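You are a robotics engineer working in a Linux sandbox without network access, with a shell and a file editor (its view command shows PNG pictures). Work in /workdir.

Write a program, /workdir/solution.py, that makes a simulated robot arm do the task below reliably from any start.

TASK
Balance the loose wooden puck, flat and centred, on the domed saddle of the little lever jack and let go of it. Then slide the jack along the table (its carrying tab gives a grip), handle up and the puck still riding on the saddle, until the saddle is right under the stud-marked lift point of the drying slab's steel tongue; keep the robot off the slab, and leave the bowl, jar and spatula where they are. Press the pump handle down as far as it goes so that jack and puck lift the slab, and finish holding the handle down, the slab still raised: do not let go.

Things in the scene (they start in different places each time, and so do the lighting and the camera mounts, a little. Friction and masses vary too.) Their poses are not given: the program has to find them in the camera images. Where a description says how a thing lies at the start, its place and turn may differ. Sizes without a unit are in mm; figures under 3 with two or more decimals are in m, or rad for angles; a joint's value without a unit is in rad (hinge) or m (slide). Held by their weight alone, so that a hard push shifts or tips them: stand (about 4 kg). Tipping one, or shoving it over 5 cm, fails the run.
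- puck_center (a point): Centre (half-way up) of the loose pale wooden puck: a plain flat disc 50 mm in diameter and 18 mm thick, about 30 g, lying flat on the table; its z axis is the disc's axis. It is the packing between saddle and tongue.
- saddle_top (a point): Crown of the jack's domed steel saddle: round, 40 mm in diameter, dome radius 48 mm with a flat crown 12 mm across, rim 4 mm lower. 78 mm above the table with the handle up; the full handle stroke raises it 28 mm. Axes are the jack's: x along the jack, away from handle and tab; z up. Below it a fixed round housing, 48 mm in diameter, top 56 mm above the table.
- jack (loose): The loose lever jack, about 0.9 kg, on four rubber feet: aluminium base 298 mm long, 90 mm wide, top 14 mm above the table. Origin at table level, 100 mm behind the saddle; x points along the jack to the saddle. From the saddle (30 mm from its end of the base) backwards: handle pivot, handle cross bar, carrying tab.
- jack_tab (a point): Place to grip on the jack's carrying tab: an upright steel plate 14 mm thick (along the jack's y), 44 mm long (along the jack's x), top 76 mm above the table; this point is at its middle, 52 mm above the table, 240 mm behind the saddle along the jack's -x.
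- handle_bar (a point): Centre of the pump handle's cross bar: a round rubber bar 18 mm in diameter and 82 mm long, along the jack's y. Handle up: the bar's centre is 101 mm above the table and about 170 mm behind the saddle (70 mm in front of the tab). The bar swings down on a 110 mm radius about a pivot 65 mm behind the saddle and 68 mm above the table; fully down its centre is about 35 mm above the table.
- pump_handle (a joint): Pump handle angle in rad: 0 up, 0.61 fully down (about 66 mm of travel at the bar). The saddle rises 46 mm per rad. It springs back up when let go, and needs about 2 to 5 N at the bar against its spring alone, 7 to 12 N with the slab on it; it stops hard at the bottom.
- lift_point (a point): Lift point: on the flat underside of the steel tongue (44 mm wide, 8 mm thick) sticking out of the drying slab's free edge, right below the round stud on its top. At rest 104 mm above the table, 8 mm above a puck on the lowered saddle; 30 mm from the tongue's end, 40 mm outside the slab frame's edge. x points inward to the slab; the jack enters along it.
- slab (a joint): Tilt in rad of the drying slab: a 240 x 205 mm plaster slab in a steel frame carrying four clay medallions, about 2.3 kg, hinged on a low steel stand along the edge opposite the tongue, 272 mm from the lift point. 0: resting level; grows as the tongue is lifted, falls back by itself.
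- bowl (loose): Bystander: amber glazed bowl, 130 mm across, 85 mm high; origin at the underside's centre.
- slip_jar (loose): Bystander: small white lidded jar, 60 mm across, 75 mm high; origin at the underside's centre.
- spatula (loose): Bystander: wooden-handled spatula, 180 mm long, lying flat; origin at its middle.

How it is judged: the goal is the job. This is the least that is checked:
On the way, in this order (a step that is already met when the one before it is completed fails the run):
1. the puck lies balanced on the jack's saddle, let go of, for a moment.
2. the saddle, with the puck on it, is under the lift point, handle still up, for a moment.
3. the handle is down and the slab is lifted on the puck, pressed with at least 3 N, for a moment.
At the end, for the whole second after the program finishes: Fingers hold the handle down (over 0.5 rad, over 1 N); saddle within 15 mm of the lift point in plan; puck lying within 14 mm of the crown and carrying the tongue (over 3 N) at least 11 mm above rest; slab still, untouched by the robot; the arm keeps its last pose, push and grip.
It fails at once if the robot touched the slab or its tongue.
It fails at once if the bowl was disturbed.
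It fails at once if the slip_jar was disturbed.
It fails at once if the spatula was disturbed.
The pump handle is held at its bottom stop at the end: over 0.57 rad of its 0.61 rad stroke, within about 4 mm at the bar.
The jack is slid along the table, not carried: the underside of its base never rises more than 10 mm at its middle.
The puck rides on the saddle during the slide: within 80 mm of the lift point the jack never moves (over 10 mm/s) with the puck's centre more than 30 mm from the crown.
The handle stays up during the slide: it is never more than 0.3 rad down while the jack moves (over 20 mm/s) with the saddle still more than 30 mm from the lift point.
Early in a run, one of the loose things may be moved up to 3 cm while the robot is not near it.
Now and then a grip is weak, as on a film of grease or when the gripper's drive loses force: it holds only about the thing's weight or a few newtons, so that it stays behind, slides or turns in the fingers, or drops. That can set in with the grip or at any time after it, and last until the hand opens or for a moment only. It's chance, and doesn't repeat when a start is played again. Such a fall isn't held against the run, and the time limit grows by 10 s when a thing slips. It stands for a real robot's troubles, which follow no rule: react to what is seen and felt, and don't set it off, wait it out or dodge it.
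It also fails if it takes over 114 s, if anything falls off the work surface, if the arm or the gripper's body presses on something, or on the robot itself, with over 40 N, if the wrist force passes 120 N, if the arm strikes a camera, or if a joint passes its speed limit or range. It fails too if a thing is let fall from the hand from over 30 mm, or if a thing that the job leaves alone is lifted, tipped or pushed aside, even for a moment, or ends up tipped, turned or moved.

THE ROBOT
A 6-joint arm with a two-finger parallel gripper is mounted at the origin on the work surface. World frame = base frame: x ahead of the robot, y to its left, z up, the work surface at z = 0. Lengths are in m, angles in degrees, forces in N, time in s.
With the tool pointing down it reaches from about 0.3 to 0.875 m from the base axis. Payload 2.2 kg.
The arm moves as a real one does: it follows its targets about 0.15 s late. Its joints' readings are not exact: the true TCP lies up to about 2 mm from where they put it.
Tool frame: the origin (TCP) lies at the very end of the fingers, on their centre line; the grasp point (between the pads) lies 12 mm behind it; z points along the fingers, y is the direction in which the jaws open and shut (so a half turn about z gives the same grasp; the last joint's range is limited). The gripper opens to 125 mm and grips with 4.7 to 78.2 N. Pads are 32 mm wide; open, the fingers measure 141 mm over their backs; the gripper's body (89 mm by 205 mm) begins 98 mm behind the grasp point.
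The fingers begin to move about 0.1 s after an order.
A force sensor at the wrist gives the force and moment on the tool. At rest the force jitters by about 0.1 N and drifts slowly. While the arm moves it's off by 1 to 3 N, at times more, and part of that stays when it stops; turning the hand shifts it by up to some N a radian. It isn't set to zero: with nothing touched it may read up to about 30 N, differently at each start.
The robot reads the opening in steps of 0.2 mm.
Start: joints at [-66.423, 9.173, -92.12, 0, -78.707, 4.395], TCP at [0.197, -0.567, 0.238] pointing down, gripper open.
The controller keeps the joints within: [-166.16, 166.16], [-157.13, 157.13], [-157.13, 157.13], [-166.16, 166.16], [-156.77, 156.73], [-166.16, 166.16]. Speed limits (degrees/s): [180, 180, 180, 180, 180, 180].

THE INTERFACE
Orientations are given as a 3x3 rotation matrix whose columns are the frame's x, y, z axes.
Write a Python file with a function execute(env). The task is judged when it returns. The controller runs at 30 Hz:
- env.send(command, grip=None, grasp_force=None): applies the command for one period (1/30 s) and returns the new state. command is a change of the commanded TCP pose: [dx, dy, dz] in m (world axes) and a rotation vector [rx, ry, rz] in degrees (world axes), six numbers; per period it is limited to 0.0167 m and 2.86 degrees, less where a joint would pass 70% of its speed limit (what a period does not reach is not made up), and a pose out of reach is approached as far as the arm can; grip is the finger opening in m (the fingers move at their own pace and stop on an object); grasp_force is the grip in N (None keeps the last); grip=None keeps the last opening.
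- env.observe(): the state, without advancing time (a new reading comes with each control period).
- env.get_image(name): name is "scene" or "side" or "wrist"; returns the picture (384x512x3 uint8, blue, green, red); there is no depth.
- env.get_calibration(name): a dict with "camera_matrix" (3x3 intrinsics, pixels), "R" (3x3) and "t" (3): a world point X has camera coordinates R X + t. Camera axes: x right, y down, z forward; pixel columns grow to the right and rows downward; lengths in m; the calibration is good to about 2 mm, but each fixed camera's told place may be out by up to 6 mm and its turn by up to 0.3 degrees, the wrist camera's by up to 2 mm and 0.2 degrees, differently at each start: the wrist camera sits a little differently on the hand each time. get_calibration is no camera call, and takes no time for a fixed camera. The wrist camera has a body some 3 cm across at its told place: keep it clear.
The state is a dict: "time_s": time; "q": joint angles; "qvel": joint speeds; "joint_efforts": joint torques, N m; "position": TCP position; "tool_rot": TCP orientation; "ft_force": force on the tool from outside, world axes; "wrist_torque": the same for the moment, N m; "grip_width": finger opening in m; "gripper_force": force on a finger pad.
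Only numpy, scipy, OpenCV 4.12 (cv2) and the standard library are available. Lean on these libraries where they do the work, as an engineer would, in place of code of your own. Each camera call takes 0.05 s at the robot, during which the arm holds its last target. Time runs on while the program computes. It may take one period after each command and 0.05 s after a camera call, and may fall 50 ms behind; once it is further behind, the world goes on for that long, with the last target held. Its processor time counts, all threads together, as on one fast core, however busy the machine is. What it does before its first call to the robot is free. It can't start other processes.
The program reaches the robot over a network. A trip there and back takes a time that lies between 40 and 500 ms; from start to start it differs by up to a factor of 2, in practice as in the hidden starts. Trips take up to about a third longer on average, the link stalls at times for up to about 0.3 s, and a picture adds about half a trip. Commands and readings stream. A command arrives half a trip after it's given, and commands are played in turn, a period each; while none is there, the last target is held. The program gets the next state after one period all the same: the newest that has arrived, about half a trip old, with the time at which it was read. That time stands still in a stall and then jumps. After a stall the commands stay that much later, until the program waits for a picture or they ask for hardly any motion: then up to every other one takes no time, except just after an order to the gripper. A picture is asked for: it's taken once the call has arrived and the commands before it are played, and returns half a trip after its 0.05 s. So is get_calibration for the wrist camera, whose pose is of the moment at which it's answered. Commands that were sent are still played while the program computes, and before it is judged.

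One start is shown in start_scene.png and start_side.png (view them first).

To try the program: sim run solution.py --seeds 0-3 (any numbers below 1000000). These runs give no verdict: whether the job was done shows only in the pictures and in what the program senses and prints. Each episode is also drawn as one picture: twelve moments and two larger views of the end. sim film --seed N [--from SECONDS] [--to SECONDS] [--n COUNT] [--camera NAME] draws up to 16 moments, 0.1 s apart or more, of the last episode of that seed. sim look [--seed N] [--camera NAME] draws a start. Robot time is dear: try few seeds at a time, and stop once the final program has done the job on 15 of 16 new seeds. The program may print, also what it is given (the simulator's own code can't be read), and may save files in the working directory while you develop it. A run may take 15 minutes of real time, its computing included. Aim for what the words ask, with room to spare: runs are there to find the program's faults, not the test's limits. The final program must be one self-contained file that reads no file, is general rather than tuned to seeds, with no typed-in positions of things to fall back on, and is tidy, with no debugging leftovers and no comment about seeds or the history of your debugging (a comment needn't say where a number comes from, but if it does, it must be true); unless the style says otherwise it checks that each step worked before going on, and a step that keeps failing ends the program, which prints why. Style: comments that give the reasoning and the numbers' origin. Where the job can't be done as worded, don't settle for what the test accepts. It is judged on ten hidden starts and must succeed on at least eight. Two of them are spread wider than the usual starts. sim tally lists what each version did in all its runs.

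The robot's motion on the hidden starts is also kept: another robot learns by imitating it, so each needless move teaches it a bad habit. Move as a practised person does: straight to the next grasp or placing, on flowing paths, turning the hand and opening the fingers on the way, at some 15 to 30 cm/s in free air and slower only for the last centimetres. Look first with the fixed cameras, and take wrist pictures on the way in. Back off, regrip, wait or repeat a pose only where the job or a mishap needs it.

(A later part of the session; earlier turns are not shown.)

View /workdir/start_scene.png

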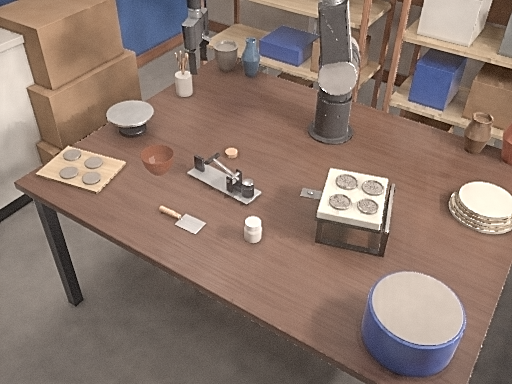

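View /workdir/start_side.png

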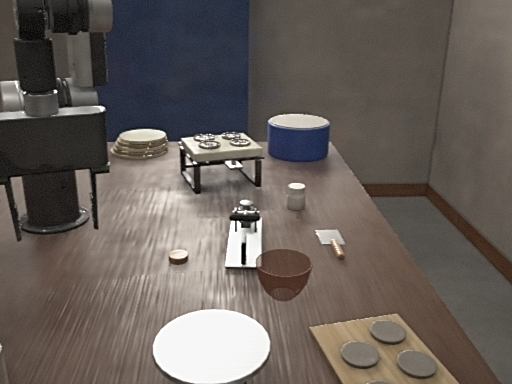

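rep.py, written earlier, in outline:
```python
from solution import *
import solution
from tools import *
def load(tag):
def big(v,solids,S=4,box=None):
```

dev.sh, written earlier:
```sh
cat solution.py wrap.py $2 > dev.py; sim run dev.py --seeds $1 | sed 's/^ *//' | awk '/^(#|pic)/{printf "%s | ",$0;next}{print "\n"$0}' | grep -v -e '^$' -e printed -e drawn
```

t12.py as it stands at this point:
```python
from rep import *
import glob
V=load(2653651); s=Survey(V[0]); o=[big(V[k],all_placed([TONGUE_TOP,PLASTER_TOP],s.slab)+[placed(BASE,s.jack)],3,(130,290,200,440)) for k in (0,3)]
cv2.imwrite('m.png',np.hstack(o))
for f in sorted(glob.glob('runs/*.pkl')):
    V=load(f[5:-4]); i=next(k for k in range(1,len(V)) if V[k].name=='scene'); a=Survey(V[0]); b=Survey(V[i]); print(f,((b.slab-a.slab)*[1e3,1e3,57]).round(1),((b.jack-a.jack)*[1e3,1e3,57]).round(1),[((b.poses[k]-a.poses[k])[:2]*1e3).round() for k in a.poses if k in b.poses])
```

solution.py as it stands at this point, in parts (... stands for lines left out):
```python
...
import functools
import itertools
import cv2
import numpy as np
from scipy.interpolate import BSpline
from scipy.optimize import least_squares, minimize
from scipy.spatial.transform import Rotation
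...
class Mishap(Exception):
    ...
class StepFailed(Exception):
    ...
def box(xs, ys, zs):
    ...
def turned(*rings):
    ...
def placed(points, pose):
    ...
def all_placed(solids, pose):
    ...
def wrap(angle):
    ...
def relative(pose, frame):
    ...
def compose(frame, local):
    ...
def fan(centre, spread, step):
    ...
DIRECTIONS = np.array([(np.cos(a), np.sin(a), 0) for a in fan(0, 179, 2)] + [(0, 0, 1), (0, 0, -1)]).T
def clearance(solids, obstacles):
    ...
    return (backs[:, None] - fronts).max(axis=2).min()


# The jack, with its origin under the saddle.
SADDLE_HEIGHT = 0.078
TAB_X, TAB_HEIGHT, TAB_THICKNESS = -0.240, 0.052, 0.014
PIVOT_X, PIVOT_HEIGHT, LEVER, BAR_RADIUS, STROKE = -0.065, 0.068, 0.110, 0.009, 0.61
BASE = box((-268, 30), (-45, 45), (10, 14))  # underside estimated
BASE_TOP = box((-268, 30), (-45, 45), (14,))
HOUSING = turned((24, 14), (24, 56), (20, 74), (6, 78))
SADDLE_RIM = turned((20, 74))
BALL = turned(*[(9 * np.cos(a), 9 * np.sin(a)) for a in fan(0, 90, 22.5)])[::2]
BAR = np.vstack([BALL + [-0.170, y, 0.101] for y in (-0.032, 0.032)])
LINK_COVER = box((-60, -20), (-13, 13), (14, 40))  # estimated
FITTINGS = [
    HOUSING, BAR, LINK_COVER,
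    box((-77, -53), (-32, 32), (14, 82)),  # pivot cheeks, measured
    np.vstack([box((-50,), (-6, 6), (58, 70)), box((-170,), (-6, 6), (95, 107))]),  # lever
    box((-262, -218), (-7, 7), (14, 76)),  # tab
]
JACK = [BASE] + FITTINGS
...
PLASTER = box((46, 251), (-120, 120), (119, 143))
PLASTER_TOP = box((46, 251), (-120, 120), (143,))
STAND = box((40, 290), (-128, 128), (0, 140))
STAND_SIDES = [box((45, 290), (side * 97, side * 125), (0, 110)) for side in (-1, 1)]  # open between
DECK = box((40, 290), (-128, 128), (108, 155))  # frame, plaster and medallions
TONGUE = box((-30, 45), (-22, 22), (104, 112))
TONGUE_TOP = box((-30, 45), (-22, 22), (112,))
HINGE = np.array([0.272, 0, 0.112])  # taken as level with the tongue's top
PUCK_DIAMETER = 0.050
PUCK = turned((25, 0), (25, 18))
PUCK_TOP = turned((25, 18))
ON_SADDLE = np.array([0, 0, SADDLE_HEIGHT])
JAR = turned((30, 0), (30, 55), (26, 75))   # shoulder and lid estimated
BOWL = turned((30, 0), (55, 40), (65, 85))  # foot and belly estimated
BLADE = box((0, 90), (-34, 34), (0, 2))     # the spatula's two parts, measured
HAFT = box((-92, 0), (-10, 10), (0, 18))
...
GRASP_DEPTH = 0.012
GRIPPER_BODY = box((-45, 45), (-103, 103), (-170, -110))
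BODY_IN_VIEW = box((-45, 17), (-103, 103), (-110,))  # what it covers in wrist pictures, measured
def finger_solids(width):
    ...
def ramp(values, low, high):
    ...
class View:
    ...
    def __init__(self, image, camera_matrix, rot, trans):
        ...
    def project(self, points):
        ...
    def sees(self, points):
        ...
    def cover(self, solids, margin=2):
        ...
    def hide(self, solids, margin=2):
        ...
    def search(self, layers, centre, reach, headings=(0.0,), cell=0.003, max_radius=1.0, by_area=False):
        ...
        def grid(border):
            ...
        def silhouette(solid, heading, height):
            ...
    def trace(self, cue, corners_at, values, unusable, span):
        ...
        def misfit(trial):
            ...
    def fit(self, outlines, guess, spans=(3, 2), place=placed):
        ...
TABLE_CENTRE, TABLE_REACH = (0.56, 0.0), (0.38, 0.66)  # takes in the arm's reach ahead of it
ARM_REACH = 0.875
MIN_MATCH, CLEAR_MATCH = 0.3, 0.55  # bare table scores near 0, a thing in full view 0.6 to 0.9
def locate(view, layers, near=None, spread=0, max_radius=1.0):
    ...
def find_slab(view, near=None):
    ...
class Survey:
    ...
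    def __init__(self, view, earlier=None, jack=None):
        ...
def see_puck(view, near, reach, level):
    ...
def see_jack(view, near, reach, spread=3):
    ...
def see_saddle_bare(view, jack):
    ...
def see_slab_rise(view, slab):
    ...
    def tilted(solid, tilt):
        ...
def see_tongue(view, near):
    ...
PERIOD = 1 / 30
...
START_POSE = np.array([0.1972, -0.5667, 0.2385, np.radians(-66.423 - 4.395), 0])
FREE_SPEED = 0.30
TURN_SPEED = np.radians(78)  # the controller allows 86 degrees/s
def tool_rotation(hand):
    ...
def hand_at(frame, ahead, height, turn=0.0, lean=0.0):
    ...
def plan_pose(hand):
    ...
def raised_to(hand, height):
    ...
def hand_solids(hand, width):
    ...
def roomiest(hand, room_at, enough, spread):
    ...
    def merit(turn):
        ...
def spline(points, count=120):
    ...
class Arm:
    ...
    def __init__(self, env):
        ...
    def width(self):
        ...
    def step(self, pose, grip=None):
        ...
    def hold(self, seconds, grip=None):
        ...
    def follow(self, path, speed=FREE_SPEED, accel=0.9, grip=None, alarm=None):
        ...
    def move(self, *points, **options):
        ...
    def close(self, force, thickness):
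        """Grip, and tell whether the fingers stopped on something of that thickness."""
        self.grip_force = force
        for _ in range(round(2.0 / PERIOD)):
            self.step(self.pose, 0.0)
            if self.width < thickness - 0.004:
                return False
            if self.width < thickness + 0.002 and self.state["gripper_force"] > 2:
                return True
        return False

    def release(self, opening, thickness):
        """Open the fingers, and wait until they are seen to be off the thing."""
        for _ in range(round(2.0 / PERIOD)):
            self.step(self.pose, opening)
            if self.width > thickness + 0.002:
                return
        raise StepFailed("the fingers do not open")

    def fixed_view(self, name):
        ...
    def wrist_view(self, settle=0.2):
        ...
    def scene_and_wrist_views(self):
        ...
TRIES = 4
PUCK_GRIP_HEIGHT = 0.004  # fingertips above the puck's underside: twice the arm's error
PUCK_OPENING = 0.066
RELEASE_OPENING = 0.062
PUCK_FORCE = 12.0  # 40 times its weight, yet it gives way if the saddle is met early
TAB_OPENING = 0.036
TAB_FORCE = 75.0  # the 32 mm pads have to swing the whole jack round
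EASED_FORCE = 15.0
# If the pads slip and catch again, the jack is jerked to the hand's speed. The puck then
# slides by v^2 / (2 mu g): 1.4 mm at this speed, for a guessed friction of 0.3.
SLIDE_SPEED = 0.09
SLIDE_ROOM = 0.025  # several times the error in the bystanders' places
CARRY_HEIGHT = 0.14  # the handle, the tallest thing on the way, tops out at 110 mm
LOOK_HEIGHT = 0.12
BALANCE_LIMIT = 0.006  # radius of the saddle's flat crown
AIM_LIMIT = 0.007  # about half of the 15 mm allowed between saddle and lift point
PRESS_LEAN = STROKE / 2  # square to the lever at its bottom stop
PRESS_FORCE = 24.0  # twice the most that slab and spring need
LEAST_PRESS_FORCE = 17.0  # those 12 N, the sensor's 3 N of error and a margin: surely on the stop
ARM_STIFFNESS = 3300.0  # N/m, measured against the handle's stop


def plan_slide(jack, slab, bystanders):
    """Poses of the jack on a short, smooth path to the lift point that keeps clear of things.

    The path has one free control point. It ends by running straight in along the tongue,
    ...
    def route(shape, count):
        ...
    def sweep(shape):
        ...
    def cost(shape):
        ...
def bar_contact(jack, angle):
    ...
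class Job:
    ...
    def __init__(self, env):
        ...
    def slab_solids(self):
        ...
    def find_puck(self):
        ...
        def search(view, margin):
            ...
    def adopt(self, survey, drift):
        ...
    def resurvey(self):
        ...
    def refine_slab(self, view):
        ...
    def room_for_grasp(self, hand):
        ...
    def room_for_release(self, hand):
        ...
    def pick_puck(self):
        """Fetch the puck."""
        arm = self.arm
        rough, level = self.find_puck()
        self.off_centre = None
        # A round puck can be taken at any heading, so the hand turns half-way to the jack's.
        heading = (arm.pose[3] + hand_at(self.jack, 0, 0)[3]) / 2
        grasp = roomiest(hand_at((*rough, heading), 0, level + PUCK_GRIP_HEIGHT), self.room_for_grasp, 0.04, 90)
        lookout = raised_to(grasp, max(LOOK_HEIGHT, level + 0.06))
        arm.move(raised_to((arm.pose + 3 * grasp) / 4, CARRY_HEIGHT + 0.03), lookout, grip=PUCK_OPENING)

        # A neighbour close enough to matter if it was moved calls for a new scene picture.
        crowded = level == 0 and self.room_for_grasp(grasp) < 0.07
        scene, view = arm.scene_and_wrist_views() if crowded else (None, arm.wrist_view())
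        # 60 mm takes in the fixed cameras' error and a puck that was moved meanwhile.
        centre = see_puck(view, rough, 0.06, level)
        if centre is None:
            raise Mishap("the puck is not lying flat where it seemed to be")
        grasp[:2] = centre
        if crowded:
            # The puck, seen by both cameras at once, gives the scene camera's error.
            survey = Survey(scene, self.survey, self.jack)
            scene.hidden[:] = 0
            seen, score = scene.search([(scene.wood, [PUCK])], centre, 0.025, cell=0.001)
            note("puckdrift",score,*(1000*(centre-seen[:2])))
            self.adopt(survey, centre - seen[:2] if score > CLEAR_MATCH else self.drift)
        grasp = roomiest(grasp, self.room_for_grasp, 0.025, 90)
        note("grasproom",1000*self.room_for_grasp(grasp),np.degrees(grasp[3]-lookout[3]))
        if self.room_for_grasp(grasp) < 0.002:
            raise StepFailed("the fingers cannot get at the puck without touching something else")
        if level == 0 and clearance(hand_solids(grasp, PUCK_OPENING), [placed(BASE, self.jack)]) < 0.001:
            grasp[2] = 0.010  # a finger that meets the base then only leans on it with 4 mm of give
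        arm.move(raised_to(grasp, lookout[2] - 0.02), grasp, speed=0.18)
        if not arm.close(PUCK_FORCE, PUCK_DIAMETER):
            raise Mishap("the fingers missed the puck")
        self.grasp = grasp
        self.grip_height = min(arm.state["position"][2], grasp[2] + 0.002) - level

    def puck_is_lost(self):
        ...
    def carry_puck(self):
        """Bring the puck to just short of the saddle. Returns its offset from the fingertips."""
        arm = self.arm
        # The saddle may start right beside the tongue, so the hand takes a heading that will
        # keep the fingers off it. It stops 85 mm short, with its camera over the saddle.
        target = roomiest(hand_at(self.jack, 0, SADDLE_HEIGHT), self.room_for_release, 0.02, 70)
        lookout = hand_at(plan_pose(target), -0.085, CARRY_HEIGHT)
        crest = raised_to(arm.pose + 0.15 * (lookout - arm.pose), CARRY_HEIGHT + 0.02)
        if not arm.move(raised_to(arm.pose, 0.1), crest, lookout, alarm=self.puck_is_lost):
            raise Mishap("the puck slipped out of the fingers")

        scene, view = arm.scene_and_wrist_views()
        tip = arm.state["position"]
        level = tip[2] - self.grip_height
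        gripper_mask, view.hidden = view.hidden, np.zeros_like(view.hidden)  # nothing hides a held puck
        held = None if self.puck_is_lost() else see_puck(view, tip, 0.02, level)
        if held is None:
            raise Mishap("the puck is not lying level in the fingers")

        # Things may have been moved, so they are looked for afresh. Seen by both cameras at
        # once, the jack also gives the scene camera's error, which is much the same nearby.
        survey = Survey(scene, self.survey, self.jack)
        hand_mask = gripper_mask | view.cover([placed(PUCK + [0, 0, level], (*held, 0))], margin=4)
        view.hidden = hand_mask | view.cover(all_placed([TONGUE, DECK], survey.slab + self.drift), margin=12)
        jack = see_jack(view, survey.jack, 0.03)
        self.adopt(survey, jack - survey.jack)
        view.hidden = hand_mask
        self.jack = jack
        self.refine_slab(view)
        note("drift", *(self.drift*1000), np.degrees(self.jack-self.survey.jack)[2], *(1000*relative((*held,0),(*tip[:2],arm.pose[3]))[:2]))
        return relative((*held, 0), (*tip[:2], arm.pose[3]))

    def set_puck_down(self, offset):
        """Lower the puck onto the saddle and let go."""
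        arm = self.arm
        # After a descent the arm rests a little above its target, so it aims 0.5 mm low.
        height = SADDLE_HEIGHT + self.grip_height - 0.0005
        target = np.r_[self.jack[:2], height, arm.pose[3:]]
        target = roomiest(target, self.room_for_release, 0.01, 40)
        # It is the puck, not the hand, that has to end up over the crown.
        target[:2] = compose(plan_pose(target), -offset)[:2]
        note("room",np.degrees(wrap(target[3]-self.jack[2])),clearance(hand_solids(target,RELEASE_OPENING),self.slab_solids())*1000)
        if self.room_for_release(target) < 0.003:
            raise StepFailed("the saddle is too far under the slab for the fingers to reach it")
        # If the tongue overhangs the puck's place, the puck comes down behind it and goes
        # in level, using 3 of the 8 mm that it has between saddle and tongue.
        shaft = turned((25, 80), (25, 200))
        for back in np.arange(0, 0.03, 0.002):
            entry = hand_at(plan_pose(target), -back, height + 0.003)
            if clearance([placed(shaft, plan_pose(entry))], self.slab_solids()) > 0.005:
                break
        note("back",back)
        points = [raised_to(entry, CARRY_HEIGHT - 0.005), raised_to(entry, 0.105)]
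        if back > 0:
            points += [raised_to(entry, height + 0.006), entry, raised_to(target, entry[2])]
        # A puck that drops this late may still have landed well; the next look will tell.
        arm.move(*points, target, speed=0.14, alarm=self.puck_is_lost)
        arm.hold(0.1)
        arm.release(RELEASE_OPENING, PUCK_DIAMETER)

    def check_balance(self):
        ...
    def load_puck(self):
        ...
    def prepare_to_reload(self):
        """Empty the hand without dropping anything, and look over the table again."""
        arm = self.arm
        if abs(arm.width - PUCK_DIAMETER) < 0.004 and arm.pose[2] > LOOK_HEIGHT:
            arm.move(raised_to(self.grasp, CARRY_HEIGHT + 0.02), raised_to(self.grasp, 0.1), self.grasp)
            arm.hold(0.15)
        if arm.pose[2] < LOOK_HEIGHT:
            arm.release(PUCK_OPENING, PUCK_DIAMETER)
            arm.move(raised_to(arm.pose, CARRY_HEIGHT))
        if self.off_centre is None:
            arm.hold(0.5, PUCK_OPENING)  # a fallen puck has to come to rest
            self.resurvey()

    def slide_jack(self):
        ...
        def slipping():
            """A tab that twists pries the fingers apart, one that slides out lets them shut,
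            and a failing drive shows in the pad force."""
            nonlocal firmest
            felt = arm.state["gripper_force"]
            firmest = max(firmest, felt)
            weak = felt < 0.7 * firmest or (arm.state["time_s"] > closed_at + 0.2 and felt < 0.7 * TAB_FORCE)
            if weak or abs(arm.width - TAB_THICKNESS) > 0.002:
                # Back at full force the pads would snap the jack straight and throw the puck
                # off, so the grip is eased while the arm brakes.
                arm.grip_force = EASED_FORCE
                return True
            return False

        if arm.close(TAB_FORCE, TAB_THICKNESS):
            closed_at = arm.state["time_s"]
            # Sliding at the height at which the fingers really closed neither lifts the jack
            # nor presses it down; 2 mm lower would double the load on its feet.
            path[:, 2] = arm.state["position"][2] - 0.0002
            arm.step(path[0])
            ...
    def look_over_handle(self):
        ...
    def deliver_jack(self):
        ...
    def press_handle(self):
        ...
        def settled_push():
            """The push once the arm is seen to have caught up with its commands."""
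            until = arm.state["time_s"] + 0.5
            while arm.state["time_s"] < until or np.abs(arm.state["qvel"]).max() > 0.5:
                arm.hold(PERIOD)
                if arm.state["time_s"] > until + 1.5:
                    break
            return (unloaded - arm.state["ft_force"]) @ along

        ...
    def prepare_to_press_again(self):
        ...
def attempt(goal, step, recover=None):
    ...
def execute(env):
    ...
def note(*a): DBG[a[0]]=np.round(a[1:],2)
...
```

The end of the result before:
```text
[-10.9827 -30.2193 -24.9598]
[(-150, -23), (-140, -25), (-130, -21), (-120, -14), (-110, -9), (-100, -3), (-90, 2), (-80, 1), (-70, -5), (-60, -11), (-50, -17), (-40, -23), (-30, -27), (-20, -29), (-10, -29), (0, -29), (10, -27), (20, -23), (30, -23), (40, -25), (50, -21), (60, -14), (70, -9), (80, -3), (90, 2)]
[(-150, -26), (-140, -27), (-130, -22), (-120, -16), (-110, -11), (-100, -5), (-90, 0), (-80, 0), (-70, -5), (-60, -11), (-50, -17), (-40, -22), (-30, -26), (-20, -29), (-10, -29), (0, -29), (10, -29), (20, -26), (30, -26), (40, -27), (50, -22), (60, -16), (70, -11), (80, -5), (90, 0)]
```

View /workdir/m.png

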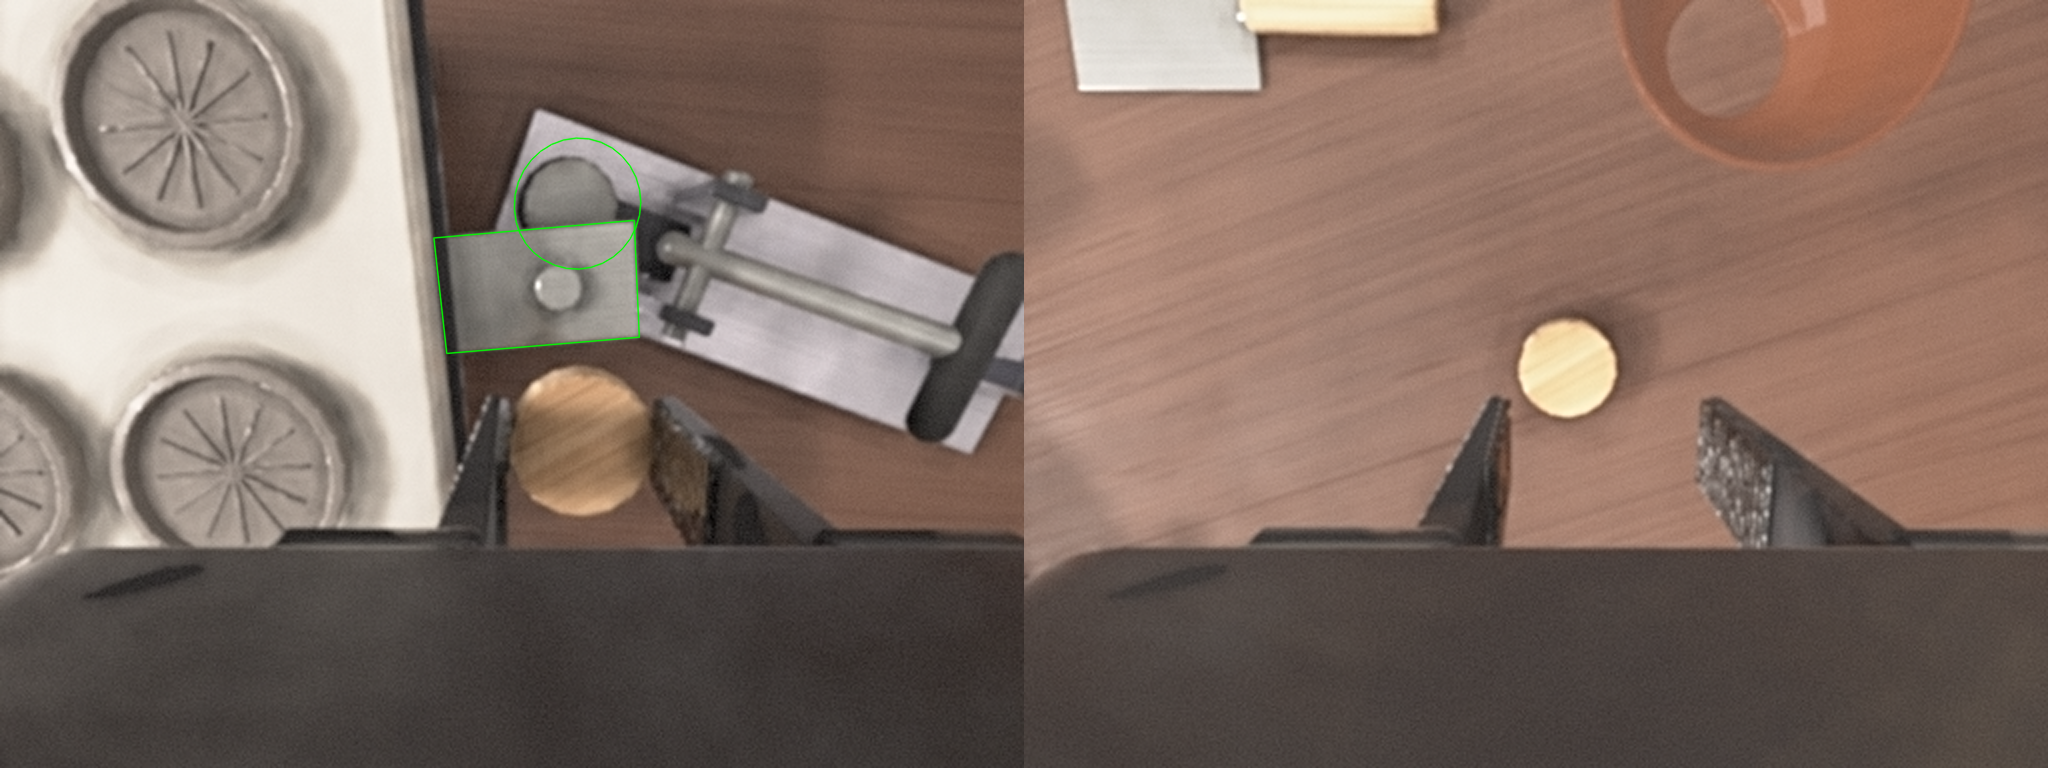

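```bash
cd /workdir; python3 - <<'E'
s=open('solution.py').read()
a=s.index("        # If the tongue overhangs"); b=s.index("        # A puck that drops this late")
s=s[:a]+'''        entry = self.way_in(target)
        note("back",*(1000*(entry-target)[:2]))
        points = [raised_to(entry, arm.pose[2] - 0.005), raised_to(entry, arm.pose[2] - 0.035)]
        if np.any(entry != target):
            # The puck goes in level, using 3 of the 8 mm between saddle and tongue.
            points += [raised_to(entry, height + 0.009), raised_to(entry, height + 0.003),
                       raised_to(target, height + 0.003)]
'''+s[b:]
s=s.replace('''    def set_puck_down(''','''    def way_in(self, target):
        """Nearest hand pose to `target` at which the puck can come down past the tongue."""
        shaft = turned((25, 80), (25, 200))
        finger_room = min(self.room_for_release(target), 0.008)
        for distance, bearing in itertools.product(np.arange(0, 0.027, 0.003), fan(0, 165, 30)):
            shift = distance * np.array([np.cos(bearing), np.sin(bearing), 0])
            entry = target + np.r_[shift, 0, 0]
            if (clearance([placed(shaft, self.jack + shift)], self.slab_solids()) > 0.005
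                    and self.room_for_release(entry) >= finger_room):
                return entry
        raise StepFailed("the saddle is too far under the tongue to get the puck onto it")

    def set_puck_down(''',1)
s=s.replace('''        crest = raised_to(arm.pose + 0.15 * (lookout - arm.pose), CARRY_HEIGHT + 0.02)
''','''        if clearance(hand_solids(lookout, PUCK_DIAMETER), [placed(DECK, self.slab)]) < 0.045:
            lookout[2] = 0.18  # above the medallions, since the slab may have been moved by 30 mm
        crest = raised_to(arm.pose + 0.15 * (lookout - arm.pose), lookout[2] + 0.02)
''')
s=s.replace('''            scene.hidden[:] = 0
''','')
s=s.replace("[placed(BASE, self.jack)]) < 0.001:","[placed(BASE, self.jack)]) < 0.006:")
open('solution.py','w').write(s)
E
sed -i "s/printf \"%s | \",\$0/printf \"%s|\",\$0/" dev.sh; bash dev.sh 300-305 | sed 's/# //g; s/pic //g'
```

```text
seed 300: ran (22.45 s, 0.34 s of it while the program computed)
peaks (forces smoothed over 0.04 s; joint_speed as a share of its limit): {'wrist_N': 33.76, 'joint_speed': 0.39}
scene 0.4833|slab 0.83 0.89 474.49 160.94|jack 0.73 1.00 478.78 44.32|findpuck 0.82|scene 3.3|wrist 3.675|puck 0.88 0.90 0.48 -1.43|slab 0.84 0.89 474.49 160.96|jack 0.73 1.00 478.75 43.81|puckdrift 0.81 3.00 0.00|grasproom 30.45 0.00|scene 8.575|wrist 8.9667|puck 0.89 0.64 -0.42 0.13|slab 0.84 0.89 474.75 161.00|jack 0.70 1.00 478.81 43.90|wjack 1.96 0.78 0.77 -1.56|drift 6.77 -1.56 0.00 -0.23 -0.03 -1.58|room 0.21 67.11|back 0.00 0.00|wrist 12.2917|puck 0.95 0.78 -1.49 -0.72|wjack 3.06 0.94 0.32 1.65|balance 0.61 -0.25|plan 54.11 0.00 0.00 0.00 0.00|wrist 18.5167|slide_plan 0.00 0.00 0.00|tongue 0.89 0.21 1.68 -0.56|wjack 3.35 0.88 -1.46 -2.51|slide_err 2.84 -1.08 0.19|FINAL 2.64 -2.76 0.19|riding 0.04 0.03|push0 32.36|push 32.36 -3.06|scene 21.05|
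holding the handle down with 32 N, slab raised by 23 mm
tag 2783754
seed 301: ran (21.63 s, 0.29 s of it while the program computed)
peaks (forces smoothed over 0.04 s; joint_speed as a share of its limit): {'wrist_N': 30.1, 'joint_speed': 0.33}
scene 0.4167|slab 0.84 1.00 496.13 534.03|jack 0.73 0.97 593.61 -35.77|findpuck 0.66|wrist 2.9333|puck 0.76 0.86 0.80 0.99|grasproom 72.91 0.00|scene 6.6083|wrist 6.9167|puck 0.89 0.65 -0.11 -0.03|slab 0.86 1.00 544.62 241.09|jack 0.71 0.97 593.79 -35.91|wjack 1.68 0.82 1.44 -0.99|drift 1.44 -12.99 0.00 0.21 -0.04 0.11|room -0.30 192.49|back 0.00 0.00|wrist 10.1083|puck 0.94 0.66 0.06 -1.13|wjack 3.06 0.92 -0.12 2.06|balance -0.18 -0.20|plan 42.72 0.00 0.00 0.00 0.00|wrist 17.75|slide_plan 0.00 0.00 0.00|tongue 0.71 1.42 3.40 -0.16|wjack 3.29 0.68 0.63 -2.05|slide_err 3.45 0.75 -0.01|FINAL 2.03 -2.64 -0.01|riding 0.04 0.00|push0 28.11|push 28.11 -2.11|scene 20.25|
holding the handle down with 28 N, slab raised by 20 mm
tag 3013262
seed 302: ran (21.64 s, 0.35 s of it while the program computed)
peaks (forces smoothed over 0.04 s; joint_speed as a share of its limit): {'wrist_N': 26.73, 'joint_speed': 0.3}
scene 0.5417|slab 0.83 0.89 614.23 132.73|jack 0.70 0.98 576.84 33.78|findpuck 0.72|scene 2.8|wrist 3.225|puck 0.95 0.87 0.84 0.08|slab 0.83 0.89 614.22 132.77|jack 0.71 0.97 576.68 34.19|puckdrift 0.74 2.00 -4.00|grasproom 29.00 0.00|scene 7.8417|wrist 8.2417|puck 0.87 0.61 -1.21 -0.01|slab 0.82 0.89 614.17 132.77|jack 0.70 1.00 598.79 31.48|wjack 1.89 0.75 -1.61 0.61|drift 1.39 -8.39 0.00 0.30 -0.20 -0.76|room -0.20 45.63|back 0.00 0.00|wrist 11.6583|puck 0.93 0.83 -1.44 -1.09|wjack 3.18 0.95 0.39 1.43|balance 0.43 -0.28|plan 54.11 0.00 0.00 0.00 0.00|wrist 17.65|slide_plan -0.00 0.00 0.00|tongue 0.94 0.50 2.86 -0.36|wjack 3.33 0.81 -1.55 -2.47|slide_err 2.56 -0.91 0.02|FINAL 2.06 -3.77 0.02|riding 0.05 0.15|push0 24.89|push 24.89 -2.27|scene 20.225|
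holding the handle down with 25 N, slab raised by 21 mm
tag 2921069
seed 303: ran (21.44 s, 0.29 s of it while the program computed)
peaks (forces smoothed over 0.04 s; joint_speed as a share of its limit): {'wrist_N': 32.96, 'joint_speed': 0.28}
scene 0.4833|slab 0.82 0.90 500.94 521.04|jack 0.75 0.87 572.42 72.06|findpuck 0.79|wrist 2.925|puck 0.95 0.92 1.26 -0.18|grasproom 84.80 0.00|scene 6.9083|wrist 7.2667|puck 0.89 0.64 -0.57 0.88|slab 0.81 0.90 542.13 223.09|jack 0.73 0.86 572.47 72.15|wjack 2.10 0.78 -1.02 -0.52|drift 4.98 8.48 0.00 0.27 0.08 -1.67|room -0.16 80.49|back 0.00 0.00|wrist 10.6667|puck 0.93 0.73 1.11 -1.06|wjack 3.19 0.90 0.75 1.18|balance 0.50 -0.69|plan 12.00 0.00 0.00 0.00 0.00|wrist 17.5167|slide_plan 0.00 0.00 0.00|tongue 0.94 -2.22 1.23 -0.01|wjack 3.35 0.90 -0.38 -1.35|slide_err 3.64 -0.84 0.05|FINAL 5.85 -2.07 0.05|riding 0.01 0.00|push0 31.42|push 31.42 -2.23|scene 20.0417|
holding the handle down with 31 N, slab raised by 23 mm
tag 3200725
seed 304: ran (21.17 s, 0.39 s of it while the program computed)
peaks (forces smoothed over 0.04 s; joint_speed as a share of its limit): {'wrist_N': 30.75, 'joint_speed': 0.27}
scene 0.4833|slab 0.82 0.88 551.34 67.20|jack 0.80 0.98 586.95 -65.99|findpuck 0.69|scene 2.75|wrist 3.1417|puck 0.85 0.88 1.77 -0.27|slab 0.85 0.88 551.53 67.19|jack 0.81 0.98 586.78 -66.06|puckdrift 0.61 7.00 23.00|grasproom 41.40 0.00|scene 7.25|wrist 7.6333|puck 0.88 0.60 -0.50 0.50|slab 0.86 0.89 563.41 55.97|jack 0.75 1.00 587.12 -66.18|wjack 1.87 0.88 -0.30 -0.73|drift 2.70 17.27 0.00 0.17 0.18 0.69|room -0.00 58.75|back 0.00 0.00|wrist 10.95|puck 0.94 0.92 0.03 0.82|wjack 3.09 0.90 2.32 2.13|balance 0.09 -0.77|plan 54.11 0.00 0.00 0.00 0.00|wrist 17.2083|slide_plan 0.00 0.00 0.00|tongue 0.90 -2.42 1.98 -0.41|wjack 3.27 0.82 -0.98 -2.12|slide_err -0.04 -0.37 -0.12|FINAL 2.38 -2.35 -0.12|riding 0.03 0.00|push0 29.07|push 29.07 -1.80|scene 19.7583|
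holding the handle down with 29 N, slab raised by 23 mm
tag 3251546
seed 305: ran (22.66 s, 0.39 s of it while the program computed)
peaks (forces smoothed over 0.04 s; joint_speed as a share of its limit): {'wrist_N': 29.41, 'joint_speed': 0.28}
scene 0.3167|slab 0.85 0.89 524.23 380.25|jack 0.59 1.00 419.08 52.31|findpuck 0.78|wrist 2.5583|puck 0.95 0.87 -0.21 -0.06|grasproom 91.91 0.00|scene 6.2167|wrist 6.4917|puck 0.90 0.59 1.26 0.84|slab 0.88 0.89 525.36 83.33|jack 0.62 1.00 430.04 36.68|wjack 1.50 0.87 -0.19 0.56|tongue 0.80 2.66 2.53 -0.20|drift 2.81 -5.44 0.00 -0.77 0.52 -1.42|room 0.76 35.72|back 0.00 0.00|wrist 9.5417|puck 0.95 0.91 0.41 0.56|wjack 3.00 0.95 -0.24 1.99|balance -0.57 -0.55|plan 54.11 0.00 0.00 0.00 0.00|
the grip on the tab gave way
wrist 13.7083|slide_plan -50.26 84.16 11.07|tongue 0.73 -1.36 0.46 -0.69|wjack 2.90 0.71 -1.82 2.71|slide_err -48.05 90.09 12.24|FINAL -46.70 89.64 12.24|riding 1.00 0.97|
slide the jack under the lift point: the saddle is 101 mm from the lift point
plan 54.11 0.00 0.00 0.00 0.00|wrist 18.8667|slide_plan -0.00 -0.00 -0.00|tongue 0.91 0.19 -0.09 -0.10|wjack 3.22 0.83 0.46 -4.54|slide_err -2.54 -0.54 0.28|FINAL -2.74 -0.45 0.28|riding 0.10 0.15|push0 27.83|push 27.83 -2.14|scene 21.2833|
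holding the handle down with 28 N, slab raised by 21 mm
tag 2720661
6 run
```

```bash
cd /workdir; python3 - <<'E'
s=open('solution.py').read()
s=s.replace("BASE = box((-268, 30), (-45, 45), (10, 14))  # underside estimated","BASE = box((-268, 30), (-45, 45), (12, 14))  # as much of its sides as shows in scene pictures")
s=s.replace('''            # Sliding at the height at which the fingers really closed neither lifts the jack
            # nor presses it down; 2 mm lower would double the load on its feet.
            path[:, 2] = arm.state["position"][2] - 0.0002
''','''            # The fingers close a millimetre or two off their target. Starting from where they
            # really are keeps the aim, and neither lifts the jack nor presses it down.
            path[:, :3] += arm.state["position"] - path[0, :3]
''')
s=s.replace("AIM_LIMIT = 0.007  # about half of the 15 mm allowed between saddle and lift point","AIM_LIMIT = 0.008  # about half of the 15 mm allowed between saddle and lift point")
s=s.replace("ARM_STIFFNESS = 3300.0","ARM_STIFFNESS = 3800.0")
open('solution.py','w').write(s)
E
cat > inj.py <<'E'

import os
MODE={2783754:'behind',3013262:'drop',2921069:'off',3200725:'grease'}
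_send=Rec.send
def send(s,c,grip=None,grasp_force=None):
    mode=MODE.get(int(abs(s.cal['scene'][0]['t'][0])*1e7)); st=s.env.observe(); d=s.__dict__
    if mode in('behind','drop') and grasp_force==12 and grip is None and 'n' not in d:
        d['k']=d.get('k',0)+1
        if d['k']==(1 if mode=='behind' else 36): d['n']=0
    if d.get('n',99)<22:
        d['n']+=1
        if grip is None: grip=0.056 if d['n']<18 else 0.0
    if mode=='grease' and grasp_force==75 and not d.get('done'):
        if grip is None: d['g']=d.get('g',0)+1
        if d.get('g',0)>20: grasp_force=4.7; grip=0.0165 if d['g']<45 else 0.0
    if mode=='grease' and d.get('g') and grasp_force==15: d['done']=1
    out=_send(s,c,grip,grasp_force)
    if mode=='grease' and 0<d.get('g',0) and not d.get('done'):
        out=dict(out); out['gripper_force']=75.
        if 0.0135<out['grip_width']<0.018: out['grip_width']=0.0138
    return out
Rec.send=send
_spd=Job.set_puck_down
def spd(self,offset):
    if MODE.get(int(abs(self.arm.env.cal['scene'][0]['t'][0])*1e7))=='off' and not hasattr(self,'did'): self.did=1; offset=offset+[.005,.005,0]
    return _spd(self,offset)
Job.set_puck_down=spd
E
bash dev.sh 300-303 inj.py | sed 's/# //g; s/pic //g'
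```

```text
seed 300: ran (28.0 s, 0.57 s of it while the program computed)
peaks (forces smoothed over 0.04 s; joint_speed as a share of its limit): {'wrist_N': 29.72, 'joint_speed': 0.45}
scene 0.4833|slab 0.83 0.89 474.49 160.94|jack 0.73 1.00 480.67 44.83|findpuck 0.82|scene 3.3167|wrist 3.675|puck 0.88 0.88 0.48 -1.44|slab 0.84 0.89 474.62 160.87|jack 0.73 1.00 480.64 44.92|puckdrift 0.81 3.00 0.00|grasproom 30.39 0.00|
balance the puck on the saddle: the puck slipped out of the fingers
scene 7.2167|slab 0.84 0.89 474.63 161.02|jack 0.72 1.00 480.65 45.14|findpuck 0.81|scene 9.9583|wrist 10.325|puck 0.94 0.88 -0.04 -0.81|slab 0.84 0.89 474.46 160.95|jack 0.73 1.00 480.71 45.01|puckdrift 0.81 7.00 -3.00|grasproom 32.28 0.00|scene 14.0083|wrist 14.375|puck 0.88 0.69 -0.26 -1.00|slab 0.84 0.89 474.78 160.96|jack 0.70 1.00 480.59 45.03|wjack 1.98 0.80 -1.05 0.39|drift 4.95 -2.61 0.00 -0.15 0.83 -1.83|room 0.01 67.25|back 0.00 0.00|wrist 17.7833|puck 0.95 0.86 -1.47 -0.75|wjack 3.07 0.95 0.42 1.51|balance 0.73 -0.18|plan 54.11 0.00 0.00 0.00 0.00|wrist 24.0167|slide_plan -1.76 -0.21 -0.00|tongue 0.87 1.57 0.11 -0.43|wjack 3.33 0.83 -1.41 -2.43|slide_err 1.16 -1.35 0.08|FINAL -0.41 -1.45 0.08|riding 0.07 0.20|push0 28.69|push 28.69 -2.67|scene 26.6|
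holding the handle down with 29 N, slab raised by 23 mm
tag 2783754
seed 301: ran (29.54 s, 0.54 s of it while the program computed)
peaks (forces smoothed over 0.04 s; joint_speed as a share of its limit): {'wrist_N': 26.25, 'joint_speed': 0.41}
scene 0.4167|slab 0.84 1.00 496.13 534.03|jack 0.73 0.98 595.39 -34.46|findpuck 0.66|wrist 2.9417|puck 0.76 0.87 0.77 1.01|grasproom 75.02 0.00|scene 6.625|wrist 6.9333|
balance the puck on the saddle: the puck is not lying level in the fingers
scene 7.7417|slab 0.86 1.00 544.67 241.10|jack 0.71 1.00 595.14 -34.70|findpuck 0.68|scene 9.8333|wrist 10.1583|puck 0.77 0.87 1.04 -0.31|slab 0.86 1.00 544.65 241.02|jack 0.73 0.97 595.22 -34.59|puckdrift 0.65 2.00 -10.00|grasproom 40.21 0.00|scene 14.0167|wrist 14.325|puck 0.90 0.61 -0.20 0.58|slab 0.87 1.00 544.75 241.11|jack 0.71 1.00 595.09 -34.56|wjack 1.83 0.78 0.23 0.59|drift 0.23 -14.41 0.00 0.01 0.56 0.24|room -0.09 191.97|back 0.00 0.00|wrist 17.6|puck 0.94 0.63 0.15 -1.23|wjack 3.06 0.93 -0.21 2.32|balance -0.53 -0.41|plan 39.83 0.00 0.00 0.00 0.00|wrist 25.225|slide_plan -1.50 -0.39 0.00|tongue 0.55 2.07 2.15 -0.04|scene 25.5333|slab 0.86 1.00 544.67 241.09|jack 0.58 1.00 545.44 240.89|tongue 0.55 2.10 2.11 -0.11|wjack 3.25 0.65 0.92 -1.28|slide_err 0.88 0.28 -0.03|FINAL 0.88 0.20 -0.01|riding 0.06 0.00|push0 24.37|push 24.37 -1.85|scene 28.1583|
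holding the handle down with 24 N, slab raised by 20 mm
tag 3013262
seed 302: ran (32.81 s, 0.75 s of it while the program computed)
peaks (forces smoothed over 0.04 s; joint_speed as a share of its limit): {'wrist_N': 22.7, 'joint_speed': 0.36}
scene 0.5417|slab 0.83 0.89 614.23 132.73|jack 0.70 1.00 578.83 34.17|findpuck 0.72|scene 2.85|wrist 3.2583|puck 0.95 0.88 0.73 0.08|slab 0.83 0.89 614.19 132.81|jack 0.71 0.98 578.66 34.31|puckdrift 0.74 2.00 -4.00|grasproom 28.70 0.00|scene 7.9333|wrist 8.35|puck 0.87 0.56 -1.64 0.25|slab 0.82 0.89 614.27 132.82|jack 0.70 1.00 600.34 31.94|wjack 1.88 0.77 -0.07 0.10|drift -0.07 -8.90 0.00 0.21 0.15 -0.41|room -0.08 49.14|back 0.00 0.00|wrist 11.725|puck -0.00 0.09 1.32 -0.45|
balance the puck on the saddle: the puck is not on the saddle
scene 12.675|slab 0.82 0.89 614.18 132.83|jack 0.71 1.00 600.53 32.19|side 13.1583|findpuck 0.46|scene 14.75|wrist 15.1583|puck 0.94 0.82 -1.55 -0.22|slab 0.82 0.89 614.30 132.81|jack 0.61 1.00 600.37 32.06|puckdrift 0.48 8.00 -5.00|grasproom 16.59 10.00|scene 18.7667|wrist 19.1917|puck 0.88 0.61 0.46 -0.77|slab 0.82 0.89 614.15 132.78|jack 0.70 1.00 600.35 31.94|wjack 2.00 0.78 -0.25 -0.09|drift -0.25 -9.09 0.00 0.24 1.08 -0.75|room -0.34 46.47|back 0.00 0.00|wrist 22.7333|puck 0.93 0.85 -1.27 -0.33|wjack 3.19 0.89 0.90 -1.25|balance 0.93 -0.07|plan 52.44 0.00 0.00 0.00 0.00|wrist 28.7917|slide_plan -1.69 -0.26 0.00|tongue 0.93 1.17 1.16 -0.12|wjack 3.34 0.79 0.55 -1.31|slide_err 2.00 -0.23 0.10|FINAL 0.83 -1.39 0.10|riding 0.06 0.19|push0 20.80|push 20.80 -1.75|scene 31.3833|
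holding the handle down with 21 N, slab raised by 21 mm
tag 2921069
seed 303: ran (19.07 s, 0.29 s of it while the program computed)
peaks (forces smoothed over 0.04 s; joint_speed as a share of its limit): {'wrist_N': 7.41, 'joint_speed': 0.28}
scene 0.4833|slab 0.82 0.90 500.94 521.04|jack 0.75 0.85 573.87 72.58|findpuck 0.79|wrist 2.9417|puck 0.95 0.92 1.31 -0.15|grasproom 84.67 0.00|scene 6.9083|wrist 7.275|puck 0.89 0.54 -0.85 0.90|slab 0.81 0.90 542.06 223.09|jack 0.73 0.86 574.17 72.67|wjack 2.10 0.78 0.22 -1.04|drift 3.22 7.96 0.00 0.46 0.23 -1.44|room -0.14 80.48|back 0.00 0.00|wrist 10.675|puck 0.93 0.71 -0.57 -1.23|wjack 3.16 0.90 0.77 1.19|balance 0.19 -0.86|plan 12.00 0.00 0.00 0.00 0.00|
stopped: the fingers do not open
tag 3200725
4 run
```

```bash
cd /workdir; cat > t14.py <<'E'
from rep import *
import glob
o=[]
for f in sorted(glob.glob('runs/*.pkl')):
    V=load(f[5:-4]); W=[v for v in V if v.name=='wrist' and abs(v.st['tool_rot'][2,2])<.97]
    if not W or V[-1].name!='scene': continue
    w=W[-1]; h=hand(w.st); s=Survey([v for v in V if v.name=='scene'][-2]); near=np.r_[compose(h,(.166,0,0))[:2],s.slab[2]]; r=[]
    for cue in (w.light_edge,w.colour_edge,w.metal_edge):
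        p,sh=max((w.fit([(cue,x,[placed(DECK,near)]) for x in (TONGUE_TOP,TONGUE)],near,sp) for sp in ((4,2,2),(10,4,2,2))),key=lambda r:r[1]); r.append((round(sh,2),*(relative(p,near)[:2]*1e3).round(1)))
    print(f,np.array(r).ravel())
    if r[0][0]<.8: o.append(big(w,all_placed([TONGUE_TOP,TONGUE],p),4,(0,110,235,345)))
cv2.imwrite('m.png',np.hstack(o[:4]))
E
python3 t14.py
sed -i 's/BALANCE_LIMIT = 0.006  # radius of the saddle.s flat crown/BALANCE_LIMIT = 0.0045  # the flat crown has a radius of 6 mm, and beyond it the puck slides off/' solution.py
sed -i "s/if mode=='grease' and grasp_force==75 and not d.get('done'):/if mode=='grease' and d.get('g') and grip and grip>.03: d['done']=1\n    if mode=='grease' and grasp_force==75 and not d.get('done'):/; s/offset+\[.005,.005,0\]/offset+[-.0042,0,0]/" inj.py; bash dev.sh 302-303 inj.py | sed 's/# //g; s/pic //g'
```

View /workdir/m.png

```text
runs/2653651.pkl [0.67 0.5  4.3  0.67 0.5  4.3  0.66 3.1  4.3 ]
runs/2720661.pkl [ 0.91 -1.1  -0.3   0.94 -1.   -0.3   0.93 -1.   -0.3 ]
runs/2783754.pkl [ 0.88  2.2   0.    0.88  2.2   0.    0.9   2.3  -0.  ]
runs/2817980.pkl [ 0.9  -1.    0.3   0.91 -1.    0.3   0.91 -1.1   0.3 ]
runs/2882243.pkl [ 0.95 -1.1  -0.    0.96 -1.1  -0.    0.96 -1.1  -0.  ]
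runs/2891532.pkl [ 0.94  4.1  -6.    0.94  4.1  -6.    0.95  4.   -6.  ]
runs/2921069.pkl [0.93 1.7  1.2  0.94 1.7  1.2  0.96 1.7  1.1 ]
runs/2947330.pkl [ 0.95 -0.4  -1.2   0.96 -0.4  -1.2   0.97 -0.4  -1.2 ]
runs/3013262.pkl [0.56 6.5  2.3  0.57 2.5  2.3  0.63 2.5  2.2 ]
runs/3075824.pkl [ 0.74  2.8  -4.5   0.71  1.2  -4.5   0.76  2.8  -4.5 ]
runs/3139233.pkl [ 0.9  -3.4   0.2   0.93 -3.4   0.2   0.9  -3.4   0.1 ]
runs/3251546.pkl [ 0.89 -3.6   1.8   0.91 -3.6   1.8   0.93 -3.6   1.8 ]
runs/3273827.pkl [ 0.87 -1.3   0.1   0.89 -1.3   0.1   0.94 -1.3   0.  ]
runs/3341216.pkl [ 0.76 -1.2   0.3   0.78 -1.2   0.3   0.81 -1.2   0.3 ]
seed 302: ran (21.71 s, 0.42 s of it while the program computed)
peaks (forces smoothed over 0.04 s; joint_speed as a share of its limit): {'wrist_N': 23.69, 'joint_speed': 0.3}
scene 0.5417|slab 0.83 0.89 614.23 132.73|jack 0.70 1.00 578.83 34.17|findpuck 0.72|scene 2.85|wrist 3.2583|puck 0.95 0.87 0.74 0.12|slab 0.83 0.89 614.19 132.81|jack 0.71 0.98 578.66 34.31|puckdrift 0.74 2.00 -4.00|grasproom 28.72 0.00|scene 7.8833|wrist 8.2917|puck 0.87 0.61 -1.57 0.32|slab 0.82 0.89 614.24 132.78|jack 0.70 1.00 600.44 31.99|wjack 1.88 0.76 -0.22 0.01|drift -0.22 -8.99 0.00 0.38 0.20 -0.49|room -0.24 41.35|back 0.00 0.00|wrist 11.725|puck 0.93 0.82 -0.24 -0.93|wjack 3.23 0.93 0.40 1.72|balance 4.37 -0.48|plan 54.11 0.00 0.00 0.00 0.00|wrist 17.7083|slide_plan -1.71 -0.58 0.00|tongue 0.92 1.13 1.54 -0.07|wjack 3.38 0.76 0.72 -2.56|slide_err 0.74 -0.77 0.06|FINAL -0.39 -2.31 0.06|riding 0.07 0.04|push0 22.07|push 22.07 -1.98|scene 20.2917|
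holding the handle down with 22 N, slab raised by 21 mm
tag 2921069
seed 303: ran (26.32 s, 0.42 s of it while the program computed)
peaks (forces smoothed over 0.04 s; joint_speed as a share of its limit): {'wrist_N': 28.53, 'joint_speed': 0.28}
scene 0.4833|slab 0.82 0.90 500.94 521.04|jack 0.75 0.85 573.87 72.58|findpuck 0.79|wrist 2.925|puck 0.95 0.92 1.27 -0.20|grasproom 84.72 0.00|scene 6.9083|wrist 7.2667|puck 0.89 0.67 -0.58 0.95|slab 0.81 0.91 542.25 223.14|jack 0.73 0.86 574.16 72.81|wjack 2.09 0.78 0.22 -1.13|drift 3.22 7.87 0.00 0.42 0.15 -1.70|room -0.11 80.49|back 0.00 0.00|wrist 10.675|puck 0.93 0.74 1.13 -1.21|wjack 3.17 0.91 0.78 1.10|balance 0.43 -0.64|plan 12.00 0.00 0.00 0.00 0.00|wrist 17.6083|slide_plan -1.85 -0.59 0.00|tongue 0.87 -1.70 -0.37 0.21|wjack 2.65 0.78 0.96 3.28|slide_err -23.62 -1.69 0.09|FINAL -21.92 -1.33 0.09|riding 0.46 0.68|
slide the jack under the lift point: the saddle is 22 mm from the lift point
plan 54.11 0.00 0.00 0.00 0.00|wrist 22.3667|slide_plan -0.21 -0.50 0.00|tongue 0.87 0.00 -0.17 0.10|wjack 3.25 0.88 0.28 0.28|slide_err -0.96 -1.82 0.14|FINAL -0.96 -1.66 0.14|riding 0.07 0.05|push0 26.65|push 26.65 -1.81|scene 24.9167|
holding the handle down with 27 N, slab raised by 22 mm
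tag 3200725
2 run
```

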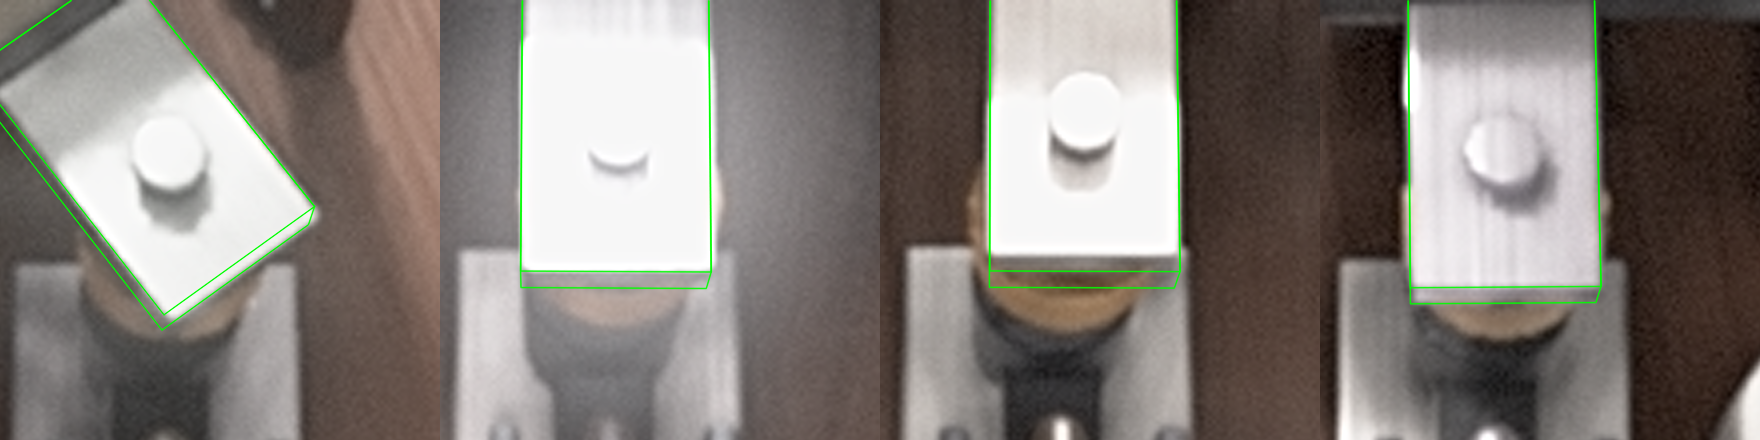

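```bash
cd /workdir; python3 - <<'E'
s=open('solution.py').read()
s=s.replace("round(2.0 / PERIOD)","round(3.0 / PERIOD)")
s=s.replace('''            until = arm.state["time_s"] + 0.5
            while arm.state["time_s"] < until or np.abs(arm.state["qvel"]).max() > 0.5:
                arm.hold(PERIOD)
                if arm.state["time_s"] > until + 1.5:
                    break
''','''            begun = arm.state["time_s"]
            while (waited := arm.state["time_s"] - begun) < 2.0:
                arm.hold(PERIOD)
                there = np.linalg.norm(arm.state["position"] - arm.pose[:3]) < 0.012
                if waited > 0.5 and there and np.abs(arm.state["qvel"]).max() < 0.5:
                    break
''')
s=s.replace('''raised_to(self.grasp, 0.1), self.grasp)
            arm.hold(0.15)
''','''raised_to(self.grasp, 0.11), self.grasp)
            arm.hold(0.15)
            if self.grasp[2] > SADDLE_HEIGHT:
                self.off_centre = self.grasp[:2]
''')
open('solution.py','w').write(s)
E
OMP_NUM_THREADS=1 python3 t1.py > o.txt; grep -v '^[0-9]\{7\}' o.txt; python3 - <<'E'
import pickle,numpy as np,cv2
res,out=pickle.load(open('/workdir/res.pkl','rb'))
print([(r[0],r[6].round(2)) for r in res if r[6][0]<.65], min(r[5][2]%6.283 for r in res), max(r[5][2]%6.283 for r in res))
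i=[r[0] for r in res].index('250'); cv2.imwrite('/workdir/m.png',out[i])
E
cat > inj2.py <<'E'

_cb=Job.check_balance; _sp=see_puck; _ph=Job.press_handle; S={'cb':0,'sp':0,'ph':0}
def cb(self):
    global BALANCE_LIMIT
    S['cb']+=1; BALANCE_LIMIT=0 if S['cb']==1 else .0045; return _cb(self)
def see_puck(view,near,reach,level):
    if level>.1:
        S['sp']+=1
        if S['sp']==2: return None
    return _sp(view,near,reach,level)
def ph(self):
    global LEAST_PRESS_FORCE
    S['ph']+=1; LEAST_PRESS_FORCE=60 if S['ph']==1 else 17; return _ph(self)
Job.check_balance=cb; Job.press_handle=ph
E
bash dev.sh 304 inj2.py | sed 's/# //g; s/pic //g'
```

View /workdir/m.png

```text
[] 1.2045358858011534 2.007661458003258
seed 304: ran (39.93 s, 0.79 s of it while the program computed)
peaks (forces smoothed over 0.04 s; joint_speed as a share of its limit): {'wrist_N': 27.66, 'joint_speed': 0.27}
scene 0.4833|slab 0.82 0.88 551.34 67.20|jack 0.80 1.00 588.45 -65.47|findpuck 0.69|scene 2.75|wrist 3.1417|puck 0.85 0.87 1.73 -0.28|slab 0.85 0.88 551.53 67.19|jack 0.81 1.00 588.22 -65.57|puckdrift 0.61 7.00 23.00|grasproom 42.63 0.00|scene 7.25|wrist 7.6333|puck 0.88 0.57 -0.58 0.74|slab 0.86 0.88 563.44 55.92|jack 0.75 1.00 588.38 -65.63|wjack 1.83 0.88 1.41 -1.19|drift 1.41 16.81 0.00 0.16 0.34 0.88|room -0.08 58.29|back 0.00 0.00|wrist 11.0167|puck 0.95 0.91 0.17 0.50|wjack 3.07 0.90 2.33 2.02|balance -0.02 -0.99|
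balance the puck on the saddle: the puck lies off the saddle's crown
wrist 12.5833|puck 0.93 0.78 0.60 0.41|grasproom 15.57 0.00|scene 15.125|wrist 15.5167|
balance the puck on the saddle: the puck is not lying level in the fingers
wrist 18.7667|puck 0.93 0.76 0.59 0.05|grasproom 15.11 0.00|scene 21.35|wrist 21.7333|puck 0.88 0.60 -0.45 0.53|slab 0.86 0.88 563.53 55.93|jack 0.75 0.98 588.28 -65.74|wjack 1.96 0.82 -1.61 -1.51|drift 1.39 16.49 0.00 0.08 0.22 0.66|room -0.16 58.15|back 0.00 0.00|wrist 25.2083|puck 0.95 0.91 0.12 0.59|wjack 3.07 0.90 2.54 2.30|balance -0.32 -0.86|plan 54.11 0.00 0.00 0.00 0.00|wrist 31.425|slide_plan -1.36 -0.34 0.00|tongue 0.91 -1.64 0.85 -0.36|wjack 3.24 0.80 -1.24 -2.14|slide_err -1.44 -0.47 -0.10|FINAL 0.20 -1.32 -0.10|riding 0.05 0.00|push0 26.20|push 26.19 -1.48|
press the handle down: the handle is not on its stop (26 N, -1 mm to go)
wrist 35.8333|slide_plan 0.20 -1.32 -0.10|tongue 0.97 0.21 -0.45 -0.23|wjack 3.23 0.77 -1.06 -2.50|slide_err -0.22 -1.61 0.07|FINAL -0.44 -1.16 0.07|riding 0.07 0.01|push0 25.92|push 25.92 -1.56|scene 38.4583|
holding the handle down with 26 N, slab raised by 23 mm
tag 3251546
1 run
```

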